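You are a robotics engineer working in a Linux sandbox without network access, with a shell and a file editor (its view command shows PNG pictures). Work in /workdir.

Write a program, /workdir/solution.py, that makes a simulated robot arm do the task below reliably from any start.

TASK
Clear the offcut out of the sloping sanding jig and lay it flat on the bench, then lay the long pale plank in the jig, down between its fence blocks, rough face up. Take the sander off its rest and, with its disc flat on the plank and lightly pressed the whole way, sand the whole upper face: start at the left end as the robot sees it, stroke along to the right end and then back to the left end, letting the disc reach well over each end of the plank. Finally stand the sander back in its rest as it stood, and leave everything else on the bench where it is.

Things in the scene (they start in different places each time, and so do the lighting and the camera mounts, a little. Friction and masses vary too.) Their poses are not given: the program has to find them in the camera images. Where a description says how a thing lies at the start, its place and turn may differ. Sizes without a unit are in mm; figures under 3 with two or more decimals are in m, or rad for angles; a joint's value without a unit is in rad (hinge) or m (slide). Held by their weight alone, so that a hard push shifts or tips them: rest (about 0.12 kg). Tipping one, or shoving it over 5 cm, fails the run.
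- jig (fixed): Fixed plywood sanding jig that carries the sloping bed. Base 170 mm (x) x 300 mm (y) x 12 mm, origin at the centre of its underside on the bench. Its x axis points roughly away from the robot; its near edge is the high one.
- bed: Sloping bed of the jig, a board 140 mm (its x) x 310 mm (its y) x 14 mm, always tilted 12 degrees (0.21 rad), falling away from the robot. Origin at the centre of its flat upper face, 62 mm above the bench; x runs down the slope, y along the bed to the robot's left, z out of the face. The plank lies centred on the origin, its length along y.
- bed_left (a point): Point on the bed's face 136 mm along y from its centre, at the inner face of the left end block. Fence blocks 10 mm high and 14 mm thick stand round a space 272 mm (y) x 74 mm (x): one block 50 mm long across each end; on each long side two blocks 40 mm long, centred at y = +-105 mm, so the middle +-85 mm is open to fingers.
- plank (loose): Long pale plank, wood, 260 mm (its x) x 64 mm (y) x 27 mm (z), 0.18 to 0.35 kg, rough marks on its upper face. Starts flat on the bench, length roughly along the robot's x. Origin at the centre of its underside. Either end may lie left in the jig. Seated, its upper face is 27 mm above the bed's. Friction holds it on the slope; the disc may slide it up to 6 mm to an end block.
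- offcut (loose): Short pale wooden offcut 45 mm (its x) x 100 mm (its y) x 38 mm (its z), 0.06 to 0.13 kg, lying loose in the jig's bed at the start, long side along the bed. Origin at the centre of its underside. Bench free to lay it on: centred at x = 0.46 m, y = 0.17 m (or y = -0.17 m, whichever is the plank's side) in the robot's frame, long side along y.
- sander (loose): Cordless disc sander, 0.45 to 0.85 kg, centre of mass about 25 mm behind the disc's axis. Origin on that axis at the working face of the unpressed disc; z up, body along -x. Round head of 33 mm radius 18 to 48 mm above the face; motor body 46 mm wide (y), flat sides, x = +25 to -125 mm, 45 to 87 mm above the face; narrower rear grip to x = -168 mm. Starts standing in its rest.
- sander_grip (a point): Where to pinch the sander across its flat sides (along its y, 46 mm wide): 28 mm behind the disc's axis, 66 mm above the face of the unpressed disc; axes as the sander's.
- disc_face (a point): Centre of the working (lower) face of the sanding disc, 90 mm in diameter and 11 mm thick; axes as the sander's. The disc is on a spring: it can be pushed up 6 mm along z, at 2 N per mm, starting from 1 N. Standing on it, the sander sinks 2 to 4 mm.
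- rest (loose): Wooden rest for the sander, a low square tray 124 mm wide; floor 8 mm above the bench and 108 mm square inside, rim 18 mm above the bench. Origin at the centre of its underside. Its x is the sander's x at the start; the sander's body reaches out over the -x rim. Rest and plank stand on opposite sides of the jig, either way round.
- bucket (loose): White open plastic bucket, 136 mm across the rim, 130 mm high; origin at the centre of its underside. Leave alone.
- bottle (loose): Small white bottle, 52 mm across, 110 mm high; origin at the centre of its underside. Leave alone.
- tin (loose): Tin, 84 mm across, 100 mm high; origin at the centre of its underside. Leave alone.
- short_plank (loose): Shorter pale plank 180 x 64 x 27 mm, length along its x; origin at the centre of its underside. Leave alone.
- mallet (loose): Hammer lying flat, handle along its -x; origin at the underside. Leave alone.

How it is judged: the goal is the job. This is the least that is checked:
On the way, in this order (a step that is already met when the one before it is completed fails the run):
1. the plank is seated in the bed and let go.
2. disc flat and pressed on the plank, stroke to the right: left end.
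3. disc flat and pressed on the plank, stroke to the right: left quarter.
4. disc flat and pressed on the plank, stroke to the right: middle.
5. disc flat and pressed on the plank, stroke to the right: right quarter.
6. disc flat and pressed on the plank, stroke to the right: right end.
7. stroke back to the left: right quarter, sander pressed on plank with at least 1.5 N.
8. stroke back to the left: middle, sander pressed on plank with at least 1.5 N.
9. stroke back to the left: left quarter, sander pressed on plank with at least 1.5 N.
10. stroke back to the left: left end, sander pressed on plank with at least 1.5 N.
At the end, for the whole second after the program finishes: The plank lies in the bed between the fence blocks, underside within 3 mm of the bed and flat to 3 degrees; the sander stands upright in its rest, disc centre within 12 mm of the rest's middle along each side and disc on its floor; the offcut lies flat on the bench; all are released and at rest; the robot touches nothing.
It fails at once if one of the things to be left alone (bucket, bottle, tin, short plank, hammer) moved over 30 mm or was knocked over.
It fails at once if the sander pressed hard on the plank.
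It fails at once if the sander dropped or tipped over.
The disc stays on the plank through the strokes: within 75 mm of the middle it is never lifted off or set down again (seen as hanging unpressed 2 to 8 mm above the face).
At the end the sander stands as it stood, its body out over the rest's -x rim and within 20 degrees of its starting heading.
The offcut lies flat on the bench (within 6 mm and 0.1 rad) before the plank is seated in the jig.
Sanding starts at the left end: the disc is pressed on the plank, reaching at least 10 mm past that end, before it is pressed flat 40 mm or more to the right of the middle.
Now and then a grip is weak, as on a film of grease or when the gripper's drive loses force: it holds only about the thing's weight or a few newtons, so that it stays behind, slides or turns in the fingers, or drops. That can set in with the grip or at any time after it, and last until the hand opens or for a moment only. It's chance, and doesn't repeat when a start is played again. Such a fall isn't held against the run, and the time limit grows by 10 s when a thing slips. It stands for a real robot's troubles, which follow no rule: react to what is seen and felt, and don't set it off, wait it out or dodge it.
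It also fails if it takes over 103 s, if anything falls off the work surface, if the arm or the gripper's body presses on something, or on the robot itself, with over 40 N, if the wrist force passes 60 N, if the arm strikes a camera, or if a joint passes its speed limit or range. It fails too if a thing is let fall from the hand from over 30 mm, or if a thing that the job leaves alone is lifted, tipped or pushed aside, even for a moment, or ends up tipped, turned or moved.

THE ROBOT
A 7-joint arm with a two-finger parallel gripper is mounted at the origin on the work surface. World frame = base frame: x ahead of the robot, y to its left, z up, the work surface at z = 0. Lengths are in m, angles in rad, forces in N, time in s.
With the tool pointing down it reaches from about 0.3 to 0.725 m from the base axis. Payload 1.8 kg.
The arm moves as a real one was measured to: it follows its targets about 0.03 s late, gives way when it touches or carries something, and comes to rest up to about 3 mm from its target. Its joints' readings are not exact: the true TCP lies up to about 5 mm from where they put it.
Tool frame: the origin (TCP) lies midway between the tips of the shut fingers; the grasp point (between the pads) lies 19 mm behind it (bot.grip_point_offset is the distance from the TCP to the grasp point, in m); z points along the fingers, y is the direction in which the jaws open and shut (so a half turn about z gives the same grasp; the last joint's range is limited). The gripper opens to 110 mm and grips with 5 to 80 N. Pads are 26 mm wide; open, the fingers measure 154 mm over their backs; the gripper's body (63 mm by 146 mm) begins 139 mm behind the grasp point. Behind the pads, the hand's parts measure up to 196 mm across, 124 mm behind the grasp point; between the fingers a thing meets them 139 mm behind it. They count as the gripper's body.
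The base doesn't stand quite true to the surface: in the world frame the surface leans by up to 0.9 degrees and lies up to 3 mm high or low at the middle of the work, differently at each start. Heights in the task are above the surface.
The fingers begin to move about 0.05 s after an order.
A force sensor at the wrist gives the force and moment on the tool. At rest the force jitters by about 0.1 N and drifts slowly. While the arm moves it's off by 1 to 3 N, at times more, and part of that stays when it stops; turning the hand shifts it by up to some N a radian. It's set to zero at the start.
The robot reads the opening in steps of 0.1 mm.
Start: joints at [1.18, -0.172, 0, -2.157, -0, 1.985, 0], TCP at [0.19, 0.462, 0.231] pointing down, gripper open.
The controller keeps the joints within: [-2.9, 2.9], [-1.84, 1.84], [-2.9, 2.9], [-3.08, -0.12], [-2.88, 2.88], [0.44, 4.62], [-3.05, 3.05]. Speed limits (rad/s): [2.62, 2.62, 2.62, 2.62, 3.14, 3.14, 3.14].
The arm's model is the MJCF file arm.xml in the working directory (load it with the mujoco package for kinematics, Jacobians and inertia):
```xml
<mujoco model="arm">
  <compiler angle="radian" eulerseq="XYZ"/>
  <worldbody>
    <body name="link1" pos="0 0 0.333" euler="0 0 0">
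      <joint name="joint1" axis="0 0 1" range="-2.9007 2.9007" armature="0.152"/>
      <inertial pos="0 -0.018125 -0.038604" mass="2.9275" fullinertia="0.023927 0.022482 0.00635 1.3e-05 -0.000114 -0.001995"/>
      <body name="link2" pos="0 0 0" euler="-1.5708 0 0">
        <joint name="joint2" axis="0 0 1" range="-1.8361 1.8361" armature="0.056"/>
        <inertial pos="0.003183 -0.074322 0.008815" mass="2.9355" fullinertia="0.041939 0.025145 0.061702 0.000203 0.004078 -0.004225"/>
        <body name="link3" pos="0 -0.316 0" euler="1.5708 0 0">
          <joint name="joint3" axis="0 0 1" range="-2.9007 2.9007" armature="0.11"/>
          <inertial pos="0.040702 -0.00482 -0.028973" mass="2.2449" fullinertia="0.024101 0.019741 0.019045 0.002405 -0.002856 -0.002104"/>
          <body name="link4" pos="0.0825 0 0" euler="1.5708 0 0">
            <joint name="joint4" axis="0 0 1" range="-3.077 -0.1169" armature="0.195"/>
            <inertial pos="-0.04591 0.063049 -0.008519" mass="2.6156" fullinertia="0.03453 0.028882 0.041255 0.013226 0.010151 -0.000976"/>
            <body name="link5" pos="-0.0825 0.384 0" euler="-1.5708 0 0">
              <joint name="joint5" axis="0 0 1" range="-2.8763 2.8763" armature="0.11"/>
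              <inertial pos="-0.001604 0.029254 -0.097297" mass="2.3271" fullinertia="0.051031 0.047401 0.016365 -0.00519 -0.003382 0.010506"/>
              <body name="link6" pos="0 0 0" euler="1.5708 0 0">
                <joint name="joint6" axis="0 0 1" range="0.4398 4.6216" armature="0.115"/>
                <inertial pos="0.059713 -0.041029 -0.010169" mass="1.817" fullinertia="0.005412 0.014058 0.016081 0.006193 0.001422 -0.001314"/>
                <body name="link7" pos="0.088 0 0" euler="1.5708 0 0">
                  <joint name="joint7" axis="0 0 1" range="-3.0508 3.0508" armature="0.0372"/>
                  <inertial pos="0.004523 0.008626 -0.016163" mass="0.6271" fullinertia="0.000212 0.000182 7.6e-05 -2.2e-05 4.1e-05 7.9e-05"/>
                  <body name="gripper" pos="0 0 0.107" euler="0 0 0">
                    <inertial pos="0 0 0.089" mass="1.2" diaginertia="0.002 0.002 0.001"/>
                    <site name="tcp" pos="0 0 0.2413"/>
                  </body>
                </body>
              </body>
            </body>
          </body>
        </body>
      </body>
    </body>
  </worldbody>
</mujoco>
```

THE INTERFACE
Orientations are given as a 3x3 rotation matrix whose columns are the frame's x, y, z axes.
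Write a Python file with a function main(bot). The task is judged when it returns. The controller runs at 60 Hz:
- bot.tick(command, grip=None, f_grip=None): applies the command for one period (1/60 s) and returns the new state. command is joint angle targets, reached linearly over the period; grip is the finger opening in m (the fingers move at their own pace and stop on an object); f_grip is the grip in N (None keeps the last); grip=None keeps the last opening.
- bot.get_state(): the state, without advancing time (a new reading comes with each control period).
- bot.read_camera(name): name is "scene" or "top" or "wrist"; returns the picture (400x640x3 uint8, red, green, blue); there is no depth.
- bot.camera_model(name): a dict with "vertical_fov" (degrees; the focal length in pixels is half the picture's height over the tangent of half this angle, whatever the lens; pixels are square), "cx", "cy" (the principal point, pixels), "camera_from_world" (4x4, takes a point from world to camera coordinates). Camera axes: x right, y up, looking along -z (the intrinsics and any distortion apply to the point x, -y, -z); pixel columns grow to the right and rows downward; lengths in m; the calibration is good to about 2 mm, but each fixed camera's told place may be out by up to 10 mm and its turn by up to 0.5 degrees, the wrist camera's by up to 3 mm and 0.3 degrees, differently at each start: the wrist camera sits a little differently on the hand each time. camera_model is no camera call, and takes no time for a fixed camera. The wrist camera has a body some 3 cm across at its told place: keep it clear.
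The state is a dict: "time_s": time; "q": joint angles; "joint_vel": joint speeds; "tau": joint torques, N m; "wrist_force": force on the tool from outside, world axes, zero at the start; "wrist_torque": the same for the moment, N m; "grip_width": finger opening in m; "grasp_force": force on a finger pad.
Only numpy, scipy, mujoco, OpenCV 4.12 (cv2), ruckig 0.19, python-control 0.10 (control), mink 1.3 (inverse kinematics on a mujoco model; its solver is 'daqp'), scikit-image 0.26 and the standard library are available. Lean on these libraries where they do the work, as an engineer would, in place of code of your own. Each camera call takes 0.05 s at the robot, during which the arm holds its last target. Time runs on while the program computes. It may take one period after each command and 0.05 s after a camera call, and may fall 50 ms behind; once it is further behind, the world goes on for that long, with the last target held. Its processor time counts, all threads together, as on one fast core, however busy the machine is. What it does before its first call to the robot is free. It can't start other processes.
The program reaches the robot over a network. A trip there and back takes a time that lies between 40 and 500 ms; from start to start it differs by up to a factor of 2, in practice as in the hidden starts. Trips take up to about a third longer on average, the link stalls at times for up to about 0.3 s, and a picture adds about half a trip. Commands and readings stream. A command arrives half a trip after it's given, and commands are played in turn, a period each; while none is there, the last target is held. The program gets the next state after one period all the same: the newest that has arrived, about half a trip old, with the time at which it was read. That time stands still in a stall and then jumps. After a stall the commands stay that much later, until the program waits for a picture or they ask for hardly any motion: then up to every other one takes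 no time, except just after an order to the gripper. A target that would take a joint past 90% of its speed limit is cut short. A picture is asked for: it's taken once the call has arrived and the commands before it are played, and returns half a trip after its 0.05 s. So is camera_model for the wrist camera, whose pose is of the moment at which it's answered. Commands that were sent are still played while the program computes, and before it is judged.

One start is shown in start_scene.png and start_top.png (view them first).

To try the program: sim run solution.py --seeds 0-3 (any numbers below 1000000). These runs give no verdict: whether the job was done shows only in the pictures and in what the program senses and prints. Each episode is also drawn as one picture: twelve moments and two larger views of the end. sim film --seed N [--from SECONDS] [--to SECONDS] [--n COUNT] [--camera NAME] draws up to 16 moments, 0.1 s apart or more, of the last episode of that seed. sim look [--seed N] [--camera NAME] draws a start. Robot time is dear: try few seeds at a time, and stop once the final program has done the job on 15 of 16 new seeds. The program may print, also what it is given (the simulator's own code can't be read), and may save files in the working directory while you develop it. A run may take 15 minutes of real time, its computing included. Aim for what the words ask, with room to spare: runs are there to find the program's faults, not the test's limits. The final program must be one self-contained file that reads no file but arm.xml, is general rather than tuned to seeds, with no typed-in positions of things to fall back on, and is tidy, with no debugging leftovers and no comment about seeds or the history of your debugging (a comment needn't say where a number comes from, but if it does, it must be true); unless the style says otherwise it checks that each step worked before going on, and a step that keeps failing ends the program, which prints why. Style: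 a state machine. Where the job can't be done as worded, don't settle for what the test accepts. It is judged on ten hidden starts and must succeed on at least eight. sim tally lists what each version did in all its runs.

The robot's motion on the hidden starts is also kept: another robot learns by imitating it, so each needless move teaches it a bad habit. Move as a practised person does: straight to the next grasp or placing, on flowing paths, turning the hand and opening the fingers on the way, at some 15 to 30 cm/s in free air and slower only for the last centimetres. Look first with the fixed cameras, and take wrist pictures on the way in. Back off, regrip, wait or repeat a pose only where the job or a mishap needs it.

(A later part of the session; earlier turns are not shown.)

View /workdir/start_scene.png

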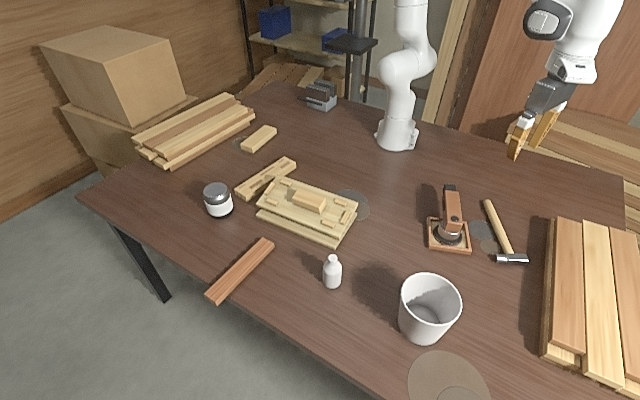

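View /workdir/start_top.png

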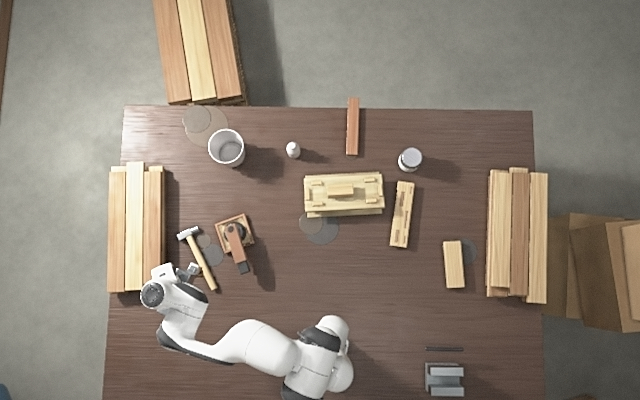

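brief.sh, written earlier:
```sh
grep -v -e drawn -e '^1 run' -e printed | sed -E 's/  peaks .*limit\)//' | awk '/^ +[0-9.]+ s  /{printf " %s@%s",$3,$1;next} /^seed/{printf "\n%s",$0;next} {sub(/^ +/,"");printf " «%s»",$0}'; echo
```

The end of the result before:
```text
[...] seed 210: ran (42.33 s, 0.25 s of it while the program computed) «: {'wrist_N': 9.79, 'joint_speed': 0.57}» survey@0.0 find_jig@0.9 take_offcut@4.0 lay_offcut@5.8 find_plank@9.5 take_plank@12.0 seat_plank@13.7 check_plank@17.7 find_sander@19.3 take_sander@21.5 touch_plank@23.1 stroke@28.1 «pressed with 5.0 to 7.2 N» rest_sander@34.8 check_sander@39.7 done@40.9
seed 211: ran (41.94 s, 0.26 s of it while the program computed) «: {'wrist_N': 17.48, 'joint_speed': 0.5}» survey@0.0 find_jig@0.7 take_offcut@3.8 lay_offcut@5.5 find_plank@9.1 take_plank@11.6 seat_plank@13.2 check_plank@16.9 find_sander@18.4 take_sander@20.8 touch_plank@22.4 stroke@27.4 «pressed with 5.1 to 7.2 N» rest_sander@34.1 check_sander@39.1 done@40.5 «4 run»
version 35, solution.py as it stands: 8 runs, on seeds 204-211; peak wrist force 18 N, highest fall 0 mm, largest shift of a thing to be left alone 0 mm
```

```bash
cd /workdir && python - <<'E'
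import pickle,glob,numpy as np
for f in sorted(glob.glob('data/r*.pkl')):
    L=pickle.load(open(f,'rb'));T=L['ticks']
    w=np.array([t[1]['grip_width'] for t in T]);g=np.array([t[1]['grasp_force'] for t in T]);o=np.array([1 if t[2] is None else t[2] for t in T])
    i=np.flatnonzero((o==0)&(w<.05))
    if not len(i):continue
    i=i[0];print(f[6:-4],np.round(g[i:i+75:3]).astype(int).tolist(),'min',g[i+12:i+100].min().round(1))
E
sim film --seed 207 --from 4.8 --to 8.6 --n 12 --camera wrist
```

```text
0 [0, 30, 30, 30, 30, 30, 30, 30, 30, 30, 30, 30, 30, 30, 30, 30, 30, 30, 30, 30, 30, 30, 30, 30, 30] min 30.0
1 [0, 30, 30, 30, 30, 30, 30, 30, 30, 30, 30, 30, 30, 30, 30, 30, 30, 30, 30, 30, 30, 30, 30, 30, 30] min 30.0
10 [0, 30, 30, 30, 30, 30, 30, 30, 30, 30, 30, 30, 30, 30, 30, 30, 30, 30, 30, 30, 30, 30, 30, 30, 30] min 30.0
11 [13, 30, 30, 30, 30, 30, 30, 30, 30, 30, 30, 30, 30, 30, 30, 30, 30, 30, 30, 30, 30, 30, 30, 30, 30] min 30.0
12 [31, 30, 30, 30, 30, 30, 30, 30, 30, 30, 30, 30, 30, 30, 30, 30, 30, 30, 30, 30, 30, 30, 30, 30, 30] min 30.0
13 [13, 30, 30, 30, 30, 30, 30, 30, 30, 30, 30, 30, 30, 30, 30, 30, 30, 30, 30, 30, 30, 30, 30, 30, 30] min 30.0
2 [0, 30, 30, 30, 30, 9, 4, 4, 4, 4, 4, 30, 30, 30, 30, 30, 30, 30, 30, 30, 30, 30, 30, 30, 30] min 3.6
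20 [12, 30, 30, 30, 30, 30, 17, 0, 0, 0, 0, 0, 0, 0, 0, 0, 0, 0, 0, 0, 0, 0, 0, 0, 0] min 0.0
201 [1, 29, 29, 29, 29, 29, 29, 29, 29, 29, 29, 29, 29, 29, 29, 29, 29, 29, 29, 29, 29, 29, 29, 29, 29] min 29.3
21 [0, 30, 30, 30, 30, 30, 30, 30, 30, 30, 30, 30, 30, 30, 30, 30, 30, 30, 30, 30, 30, 30, 30, 30, 30] min 0.0
22 [14, 30, 30, 30, 30, 30, 30, 30, 30, 30, 30, 30, 30, 30, 30, 30, 30, 30, 30, 30, 30, 30, 30, 30, 30] min 0.0
23 [12, 30, 30, 30, 30, 30, 30, 30, 30, 30, 30, 30, 30, 30, 30, 30, 30, 30, 30, 30, 30, 30, 30, 30, 30] min 16.0
24 [1, 30, 30, 30, 30, 30, 30, 30, 30, 30, 30, 30, 30, 30, 30, 30, 30, 30, 30, 30, 30, 30, 30, 30, 30] min 30.0
25 [13, 30, 30, 30, 30, 30, 30, 30, 30, 30, 30, 30, 30, 30, 30, 30, 30, 30, 30, 30, 30, 30, 30, 30, 30] min 30.0
26 [0, 30, 30, 30, 30, 30, 30, 30, 30, 30, 30, 30, 30, 30, 30, 30, 30, 30, 30, 30, 30, 30, 30, 30, 30] min 30.0
27 [13, 30, 30, 30, 30, 30, 30, 30, 30, 30, 30, 30, 30, 30, 30, 30, 30, 30, 30, 30, 30, 30, 30, 30, 30] min 30.0
28 [0, 30, 30, 30, 30, 7, 6, 6, 6, 6, 6, 6, 6, 6, 6, 6, 6, 6, 6, 6, 6, 6, 6, 6, 6] min 0.0
3 [0, 30, 30, 30, 30, 30, 30, 30, 30, 30, 30, 30, 30, 30, 30, 30, 30, 30, 30, 30, 30, 30, 30, 30, 30] min 30.0
4 [13, 30, 30, 30, 22, 6, 5, 5, 5, 5, 5, 5, 5, 5, 30, 30, 30, 30, 30, 30, 30, 30, 30, 30, 30] min 4.6
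5 [13, 30, 30, 30, 30, 30, 30, 30, 30, 30, 30, 30, 30, 30, 30, 30, 30, 30, 30, 30, 30, 30, 30, 30, 30] min 30.0
6 [0, 30, 30, 30, 30, 30, 30, 30, 30, 30, 30, 30, 30, 30, 30, 30, 30, 30, 30, 30, 30, 30, 30, 30, 30] min 30.0
7 [0, 30, 30, 30, 30, 30, 30, 30, 30, 30, 30, 30, 30, 30, 30, 30, 30, 30, 30, 30, 30, 30, 30, 30, 30] min 30.0
8 [0, 30, 30, 30, 30, 30, 30, 30, 30, 30, 30, 30, 30, 30, 30, 30, 30, 30, 30, 30, 30, 30, 30, 30, 30] min 30.0
9 [13, 30, 30, 30, 30, 30, 30, 30, 30, 30, 30, 30, 30, 30, 30, 30, 30, 30, 30, 30, 30, 30, 30, 30, 30] min 30.0
picture: /workdir/pics/part_4_207.png
```

```bash
cd /workdir && sim run solution.py --seeds 212-215 2>&1 | tee data/f4.txt | bash dev/brief.sh; sim run solution.py --seeds 216-219 2>&1 | tee data/f5.txt | bash dev/brief.sh; sim tally | tail -1
python - <<'E'
import cv2,re,numpy as np
fs=[m for k in (2,3,4,5) for m in re.findall(r'picture: (\S+)',open(f'data/f{k}.txt').read())]
for n in (0,1):
    ims=[]
    for f in fs[8*n:8*n+8]:
        im=cv2.imread(f)[675:];a=np.hstack([im[30:430,130:470],cv2.resize(im[130:330,750:1050],None,fx=2,fy=2)]);cv2.putText(a,f[-7:-4],(5,25),0,.9,(0,255,255),2);ims.append(a)
    cv2.imwrite(f'pics/end{n}.png',np.vstack([np.hstack(ims[i:i+2]) for i in range(0,8,2)]))
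E
```

View /workdir/pics/end0.png

View /workdir/pics/end1.png

```text

seed 212: ran (39.72 s, 0.12 s of it while the program computed) «: {'wrist_N': 10.92, 'joint_speed': 0.55}» survey@0.0 find_jig@0.7 take_offcut@3.9 lay_offcut@5.7 find_plank@9.0 take_plank@11.3 seat_plank@12.9 check_plank@16.9 find_sander@18.6 take_sander@21.0 touch_plank@22.7 stroke@26.5 «pressed with 5.5 to 7.4 N» rest_sander@33.2 check_sander@36.9 done@38.3
seed 213: ran (41.58 s, 0.19 s of it while the program computed) «: {'wrist_N': 9.23, 'joint_speed': 0.61}» survey@0.0 find_jig@0.8 take_offcut@3.7 lay_offcut@5.4 find_plank@8.8 take_plank@11.0 seat_plank@12.6 check_plank@16.7 find_sander@18.3 take_sander@20.5 touch_plank@22.1 stroke@27.2 «pressed with 5.4 to 7.2 N» rest_sander@33.9 check_sander@38.9 done@40.2
seed 214: ran (39.53 s, 0.28 s of it while the program computed) «: {'wrist_N': 12.21, 'joint_speed': 0.61}» survey@0.0 find_jig@0.6 take_offcut@3.5 lay_offcut@5.2 find_plank@8.5 take_plank@10.9 seat_plank@12.5 check_plank@16.2 find_sander@17.8 take_sander@19.9 touch_plank@21.4 stroke@25.9 «pressed with 5.1 to 7.2 N» rest_sander@32.6 check_sander@36.9 done@38.1
seed 215: ran (40.08 s, 0.11 s of it while the program computed) «: {'wrist_N': 12.64, 'joint_speed': 0.56}» survey@0.0 find_jig@0.6 take_offcut@3.8 lay_offcut@5.5 find_plank@8.3 take_plank@10.9 seat_plank@12.7 check_plank@16.7 find_sander@18.4 take_sander@20.9 touch_plank@22.4 stroke@26.5 «pressed with 5.8 to 7.4 N» rest_sander@33.2 check_sander@37.4 done@38.7 «4 run»

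seed 216: ran (40.41 s, 0.29 s of it while the program computed) «: {'wrist_N': 9.98, 'joint_speed': 0.59}» survey@0.0 find_jig@0.6 take_offcut@3.6 lay_offcut@5.3 find_plank@8.5 take_plank@10.8 seat_plank@12.4 check_plank@16.2 find_sander@17.7 take_sander@20.1 touch_plank@21.6 stroke@26.1 «pressed with 4.9 to 7.1 N» rest_sander@32.9 check_sander@37.7 done@39.0
seed 217: ran (39.86 s, 0.23 s of it while the program computed) «: {'wrist_N': 11.57, 'joint_speed': 0.54}» survey@0.0 find_jig@0.5 take_offcut@3.4 lay_offcut@5.1 find_plank@8.2 take_plank@10.4 seat_plank@12.1 check_plank@16.0 find_sander@17.6 take_sander@19.7 touch_plank@21.3 stroke@25.9 «pressed with 5.0 to 7.2 N» rest_sander@32.7 check_sander@37.2 done@38.5
seed 218: ran (40.93 s, 0.22 s of it while the program computed) «: {'wrist_N': 11.35, 'joint_speed': 0.54}» survey@0.0 find_jig@0.6 take_offcut@3.6 lay_offcut@5.4 find_plank@8.7 take_plank@11.1 seat_plank@12.9 check_plank@16.8 find_sander@18.4 take_sander@20.7 touch_plank@22.2 stroke@26.8 «pressed with 5.1 to 7.8 N» rest_sander@33.5 check_sander@38.2 done@39.5
seed 219: ran (42.11 s, 0.62 s of it while the program computed) «: {'wrist_N': 22.36, 'joint_speed': 0.51}» survey@0.0 find_jig@0.7 take_offcut@4.0 lay_offcut@5.9 find_plank@9.5 take_plank@12.4 seat_plank@14.0 check_plank@17.8 find_sander@19.4 take_sander@21.3 touch_plank@22.9 stroke@28.0 «pressed with 4.7 to 7.2 N» rest_sander@34.7 check_sander@39.4 done@40.8 «4 run»
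version 35, solution.py as it stands: 16 runs, on seeds 204-219; peak wrist force 22 N, highest fall 0 mm, largest shift of a thing to be left alone 0 mm
```

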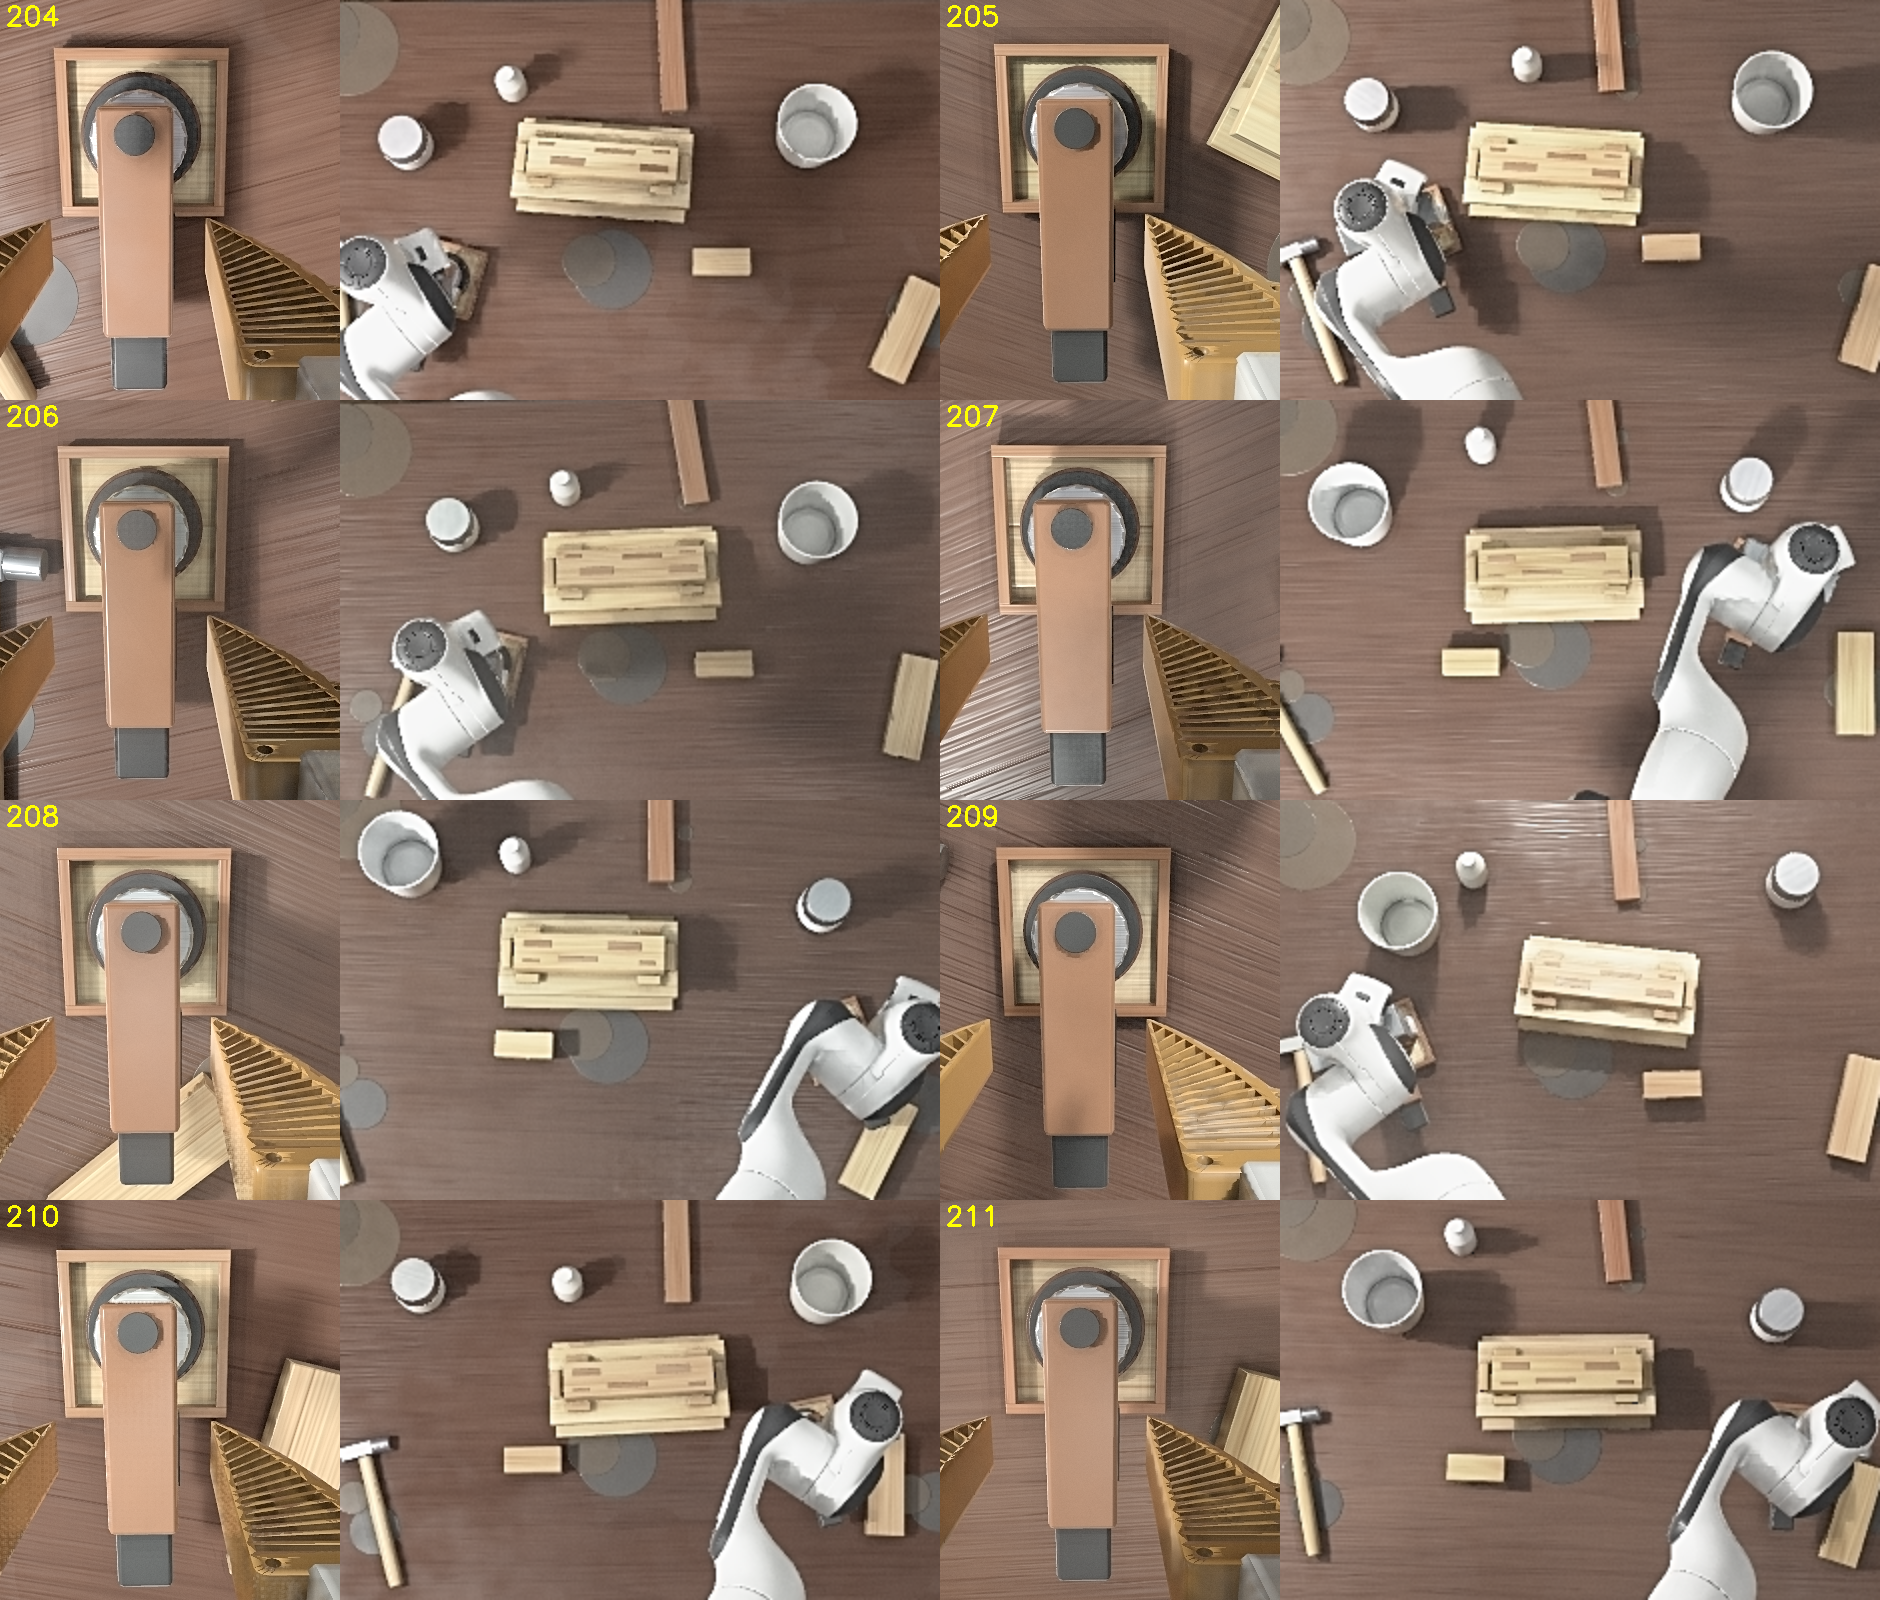

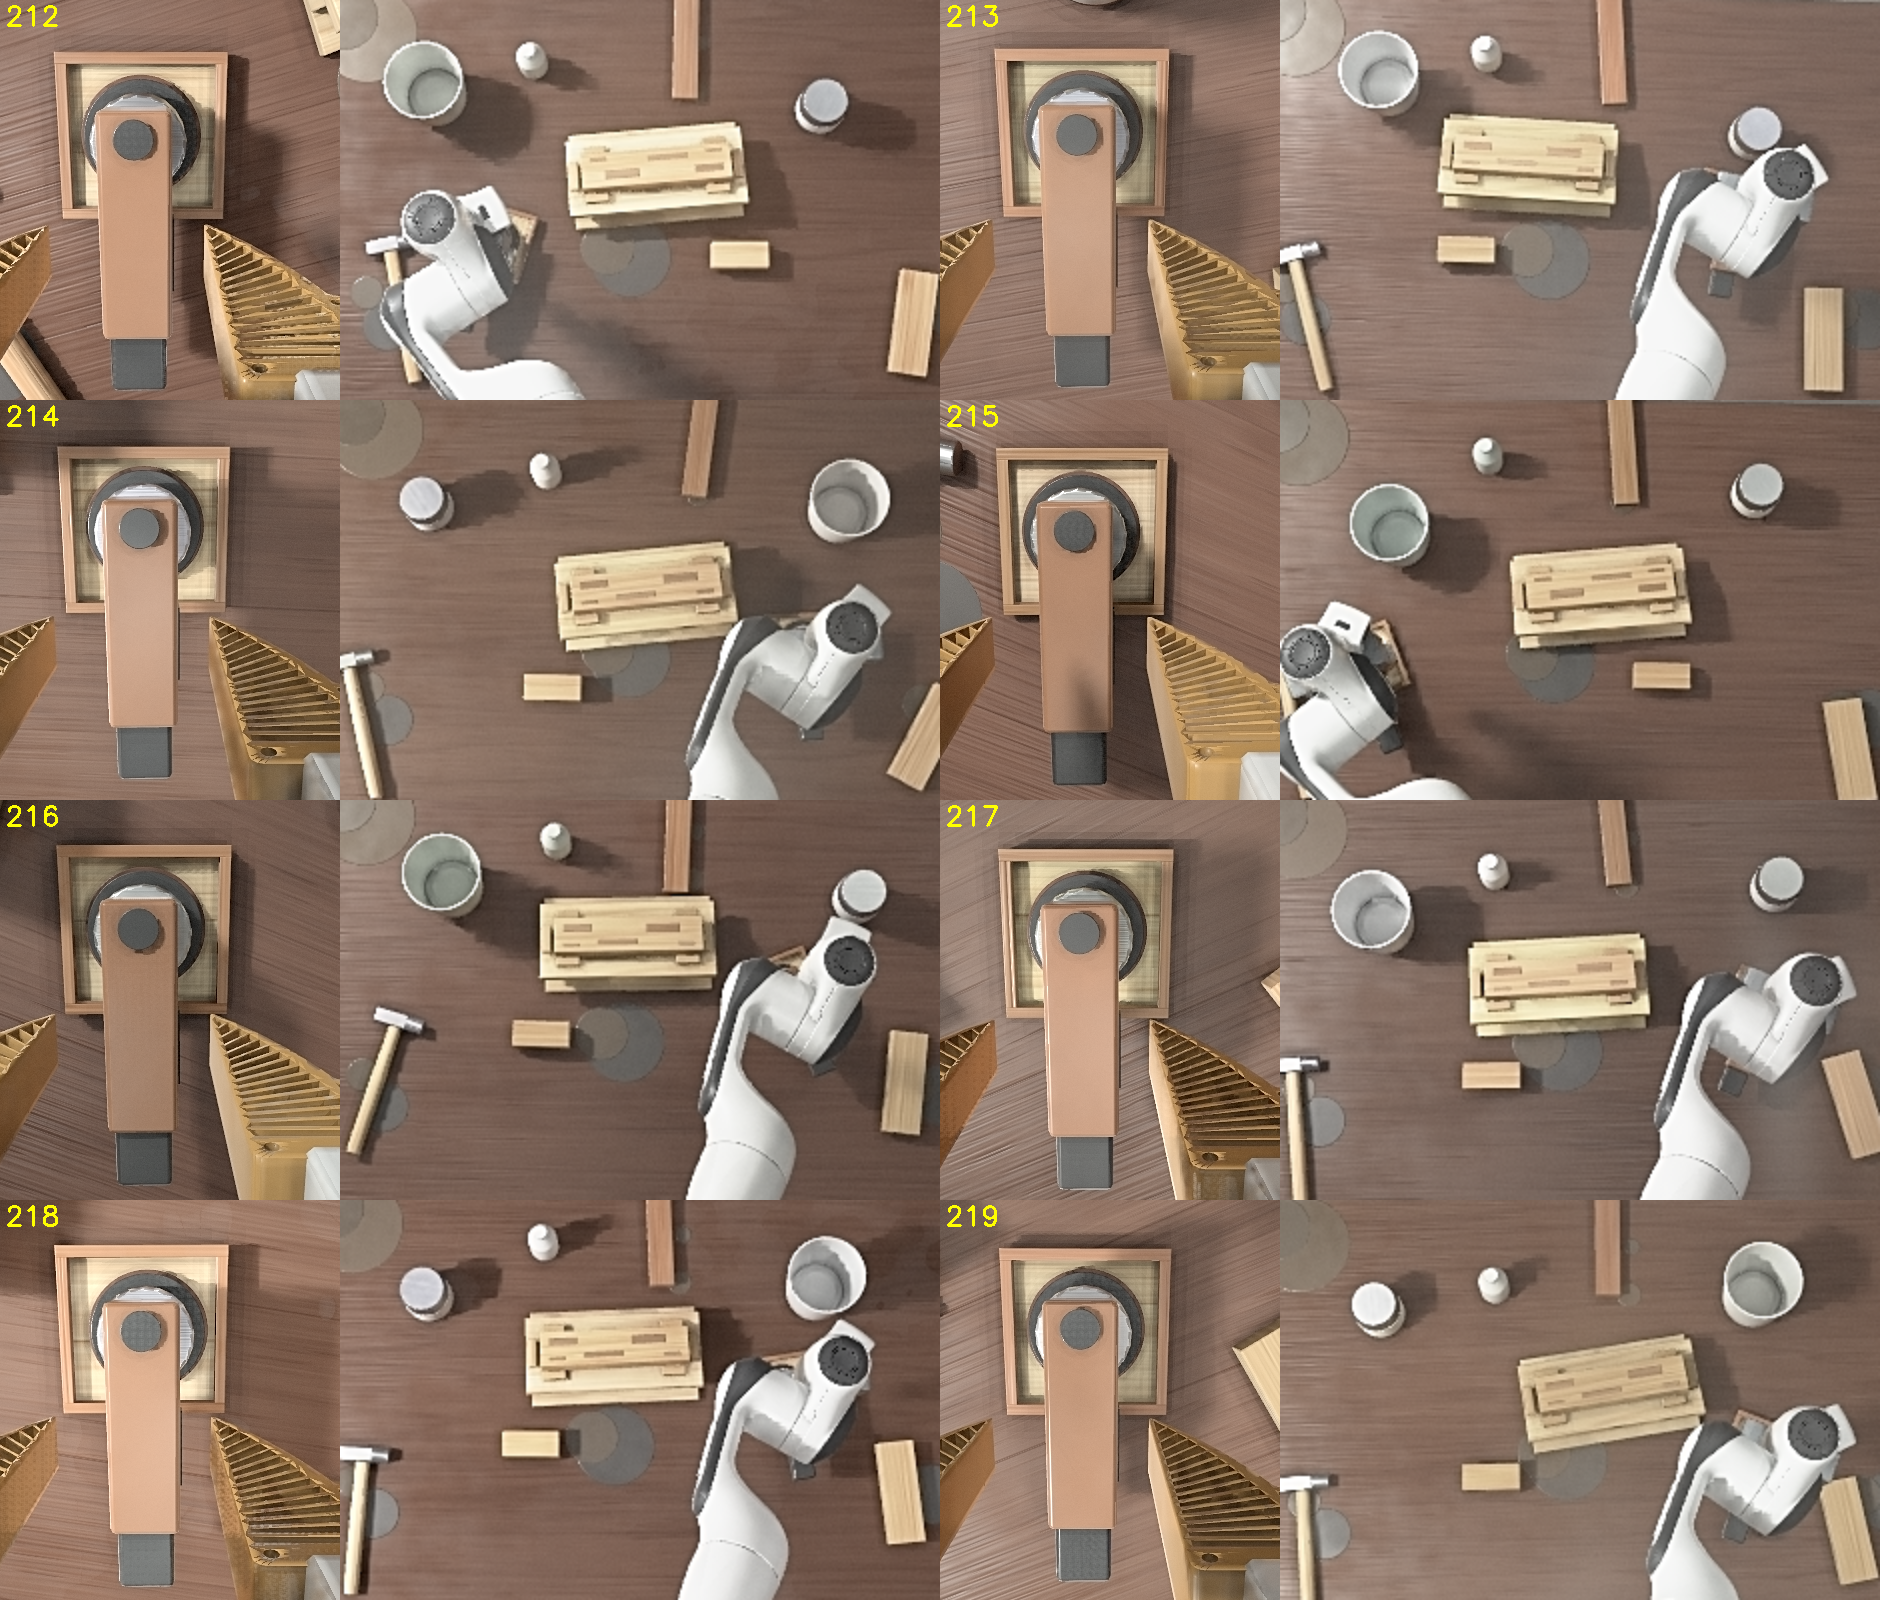

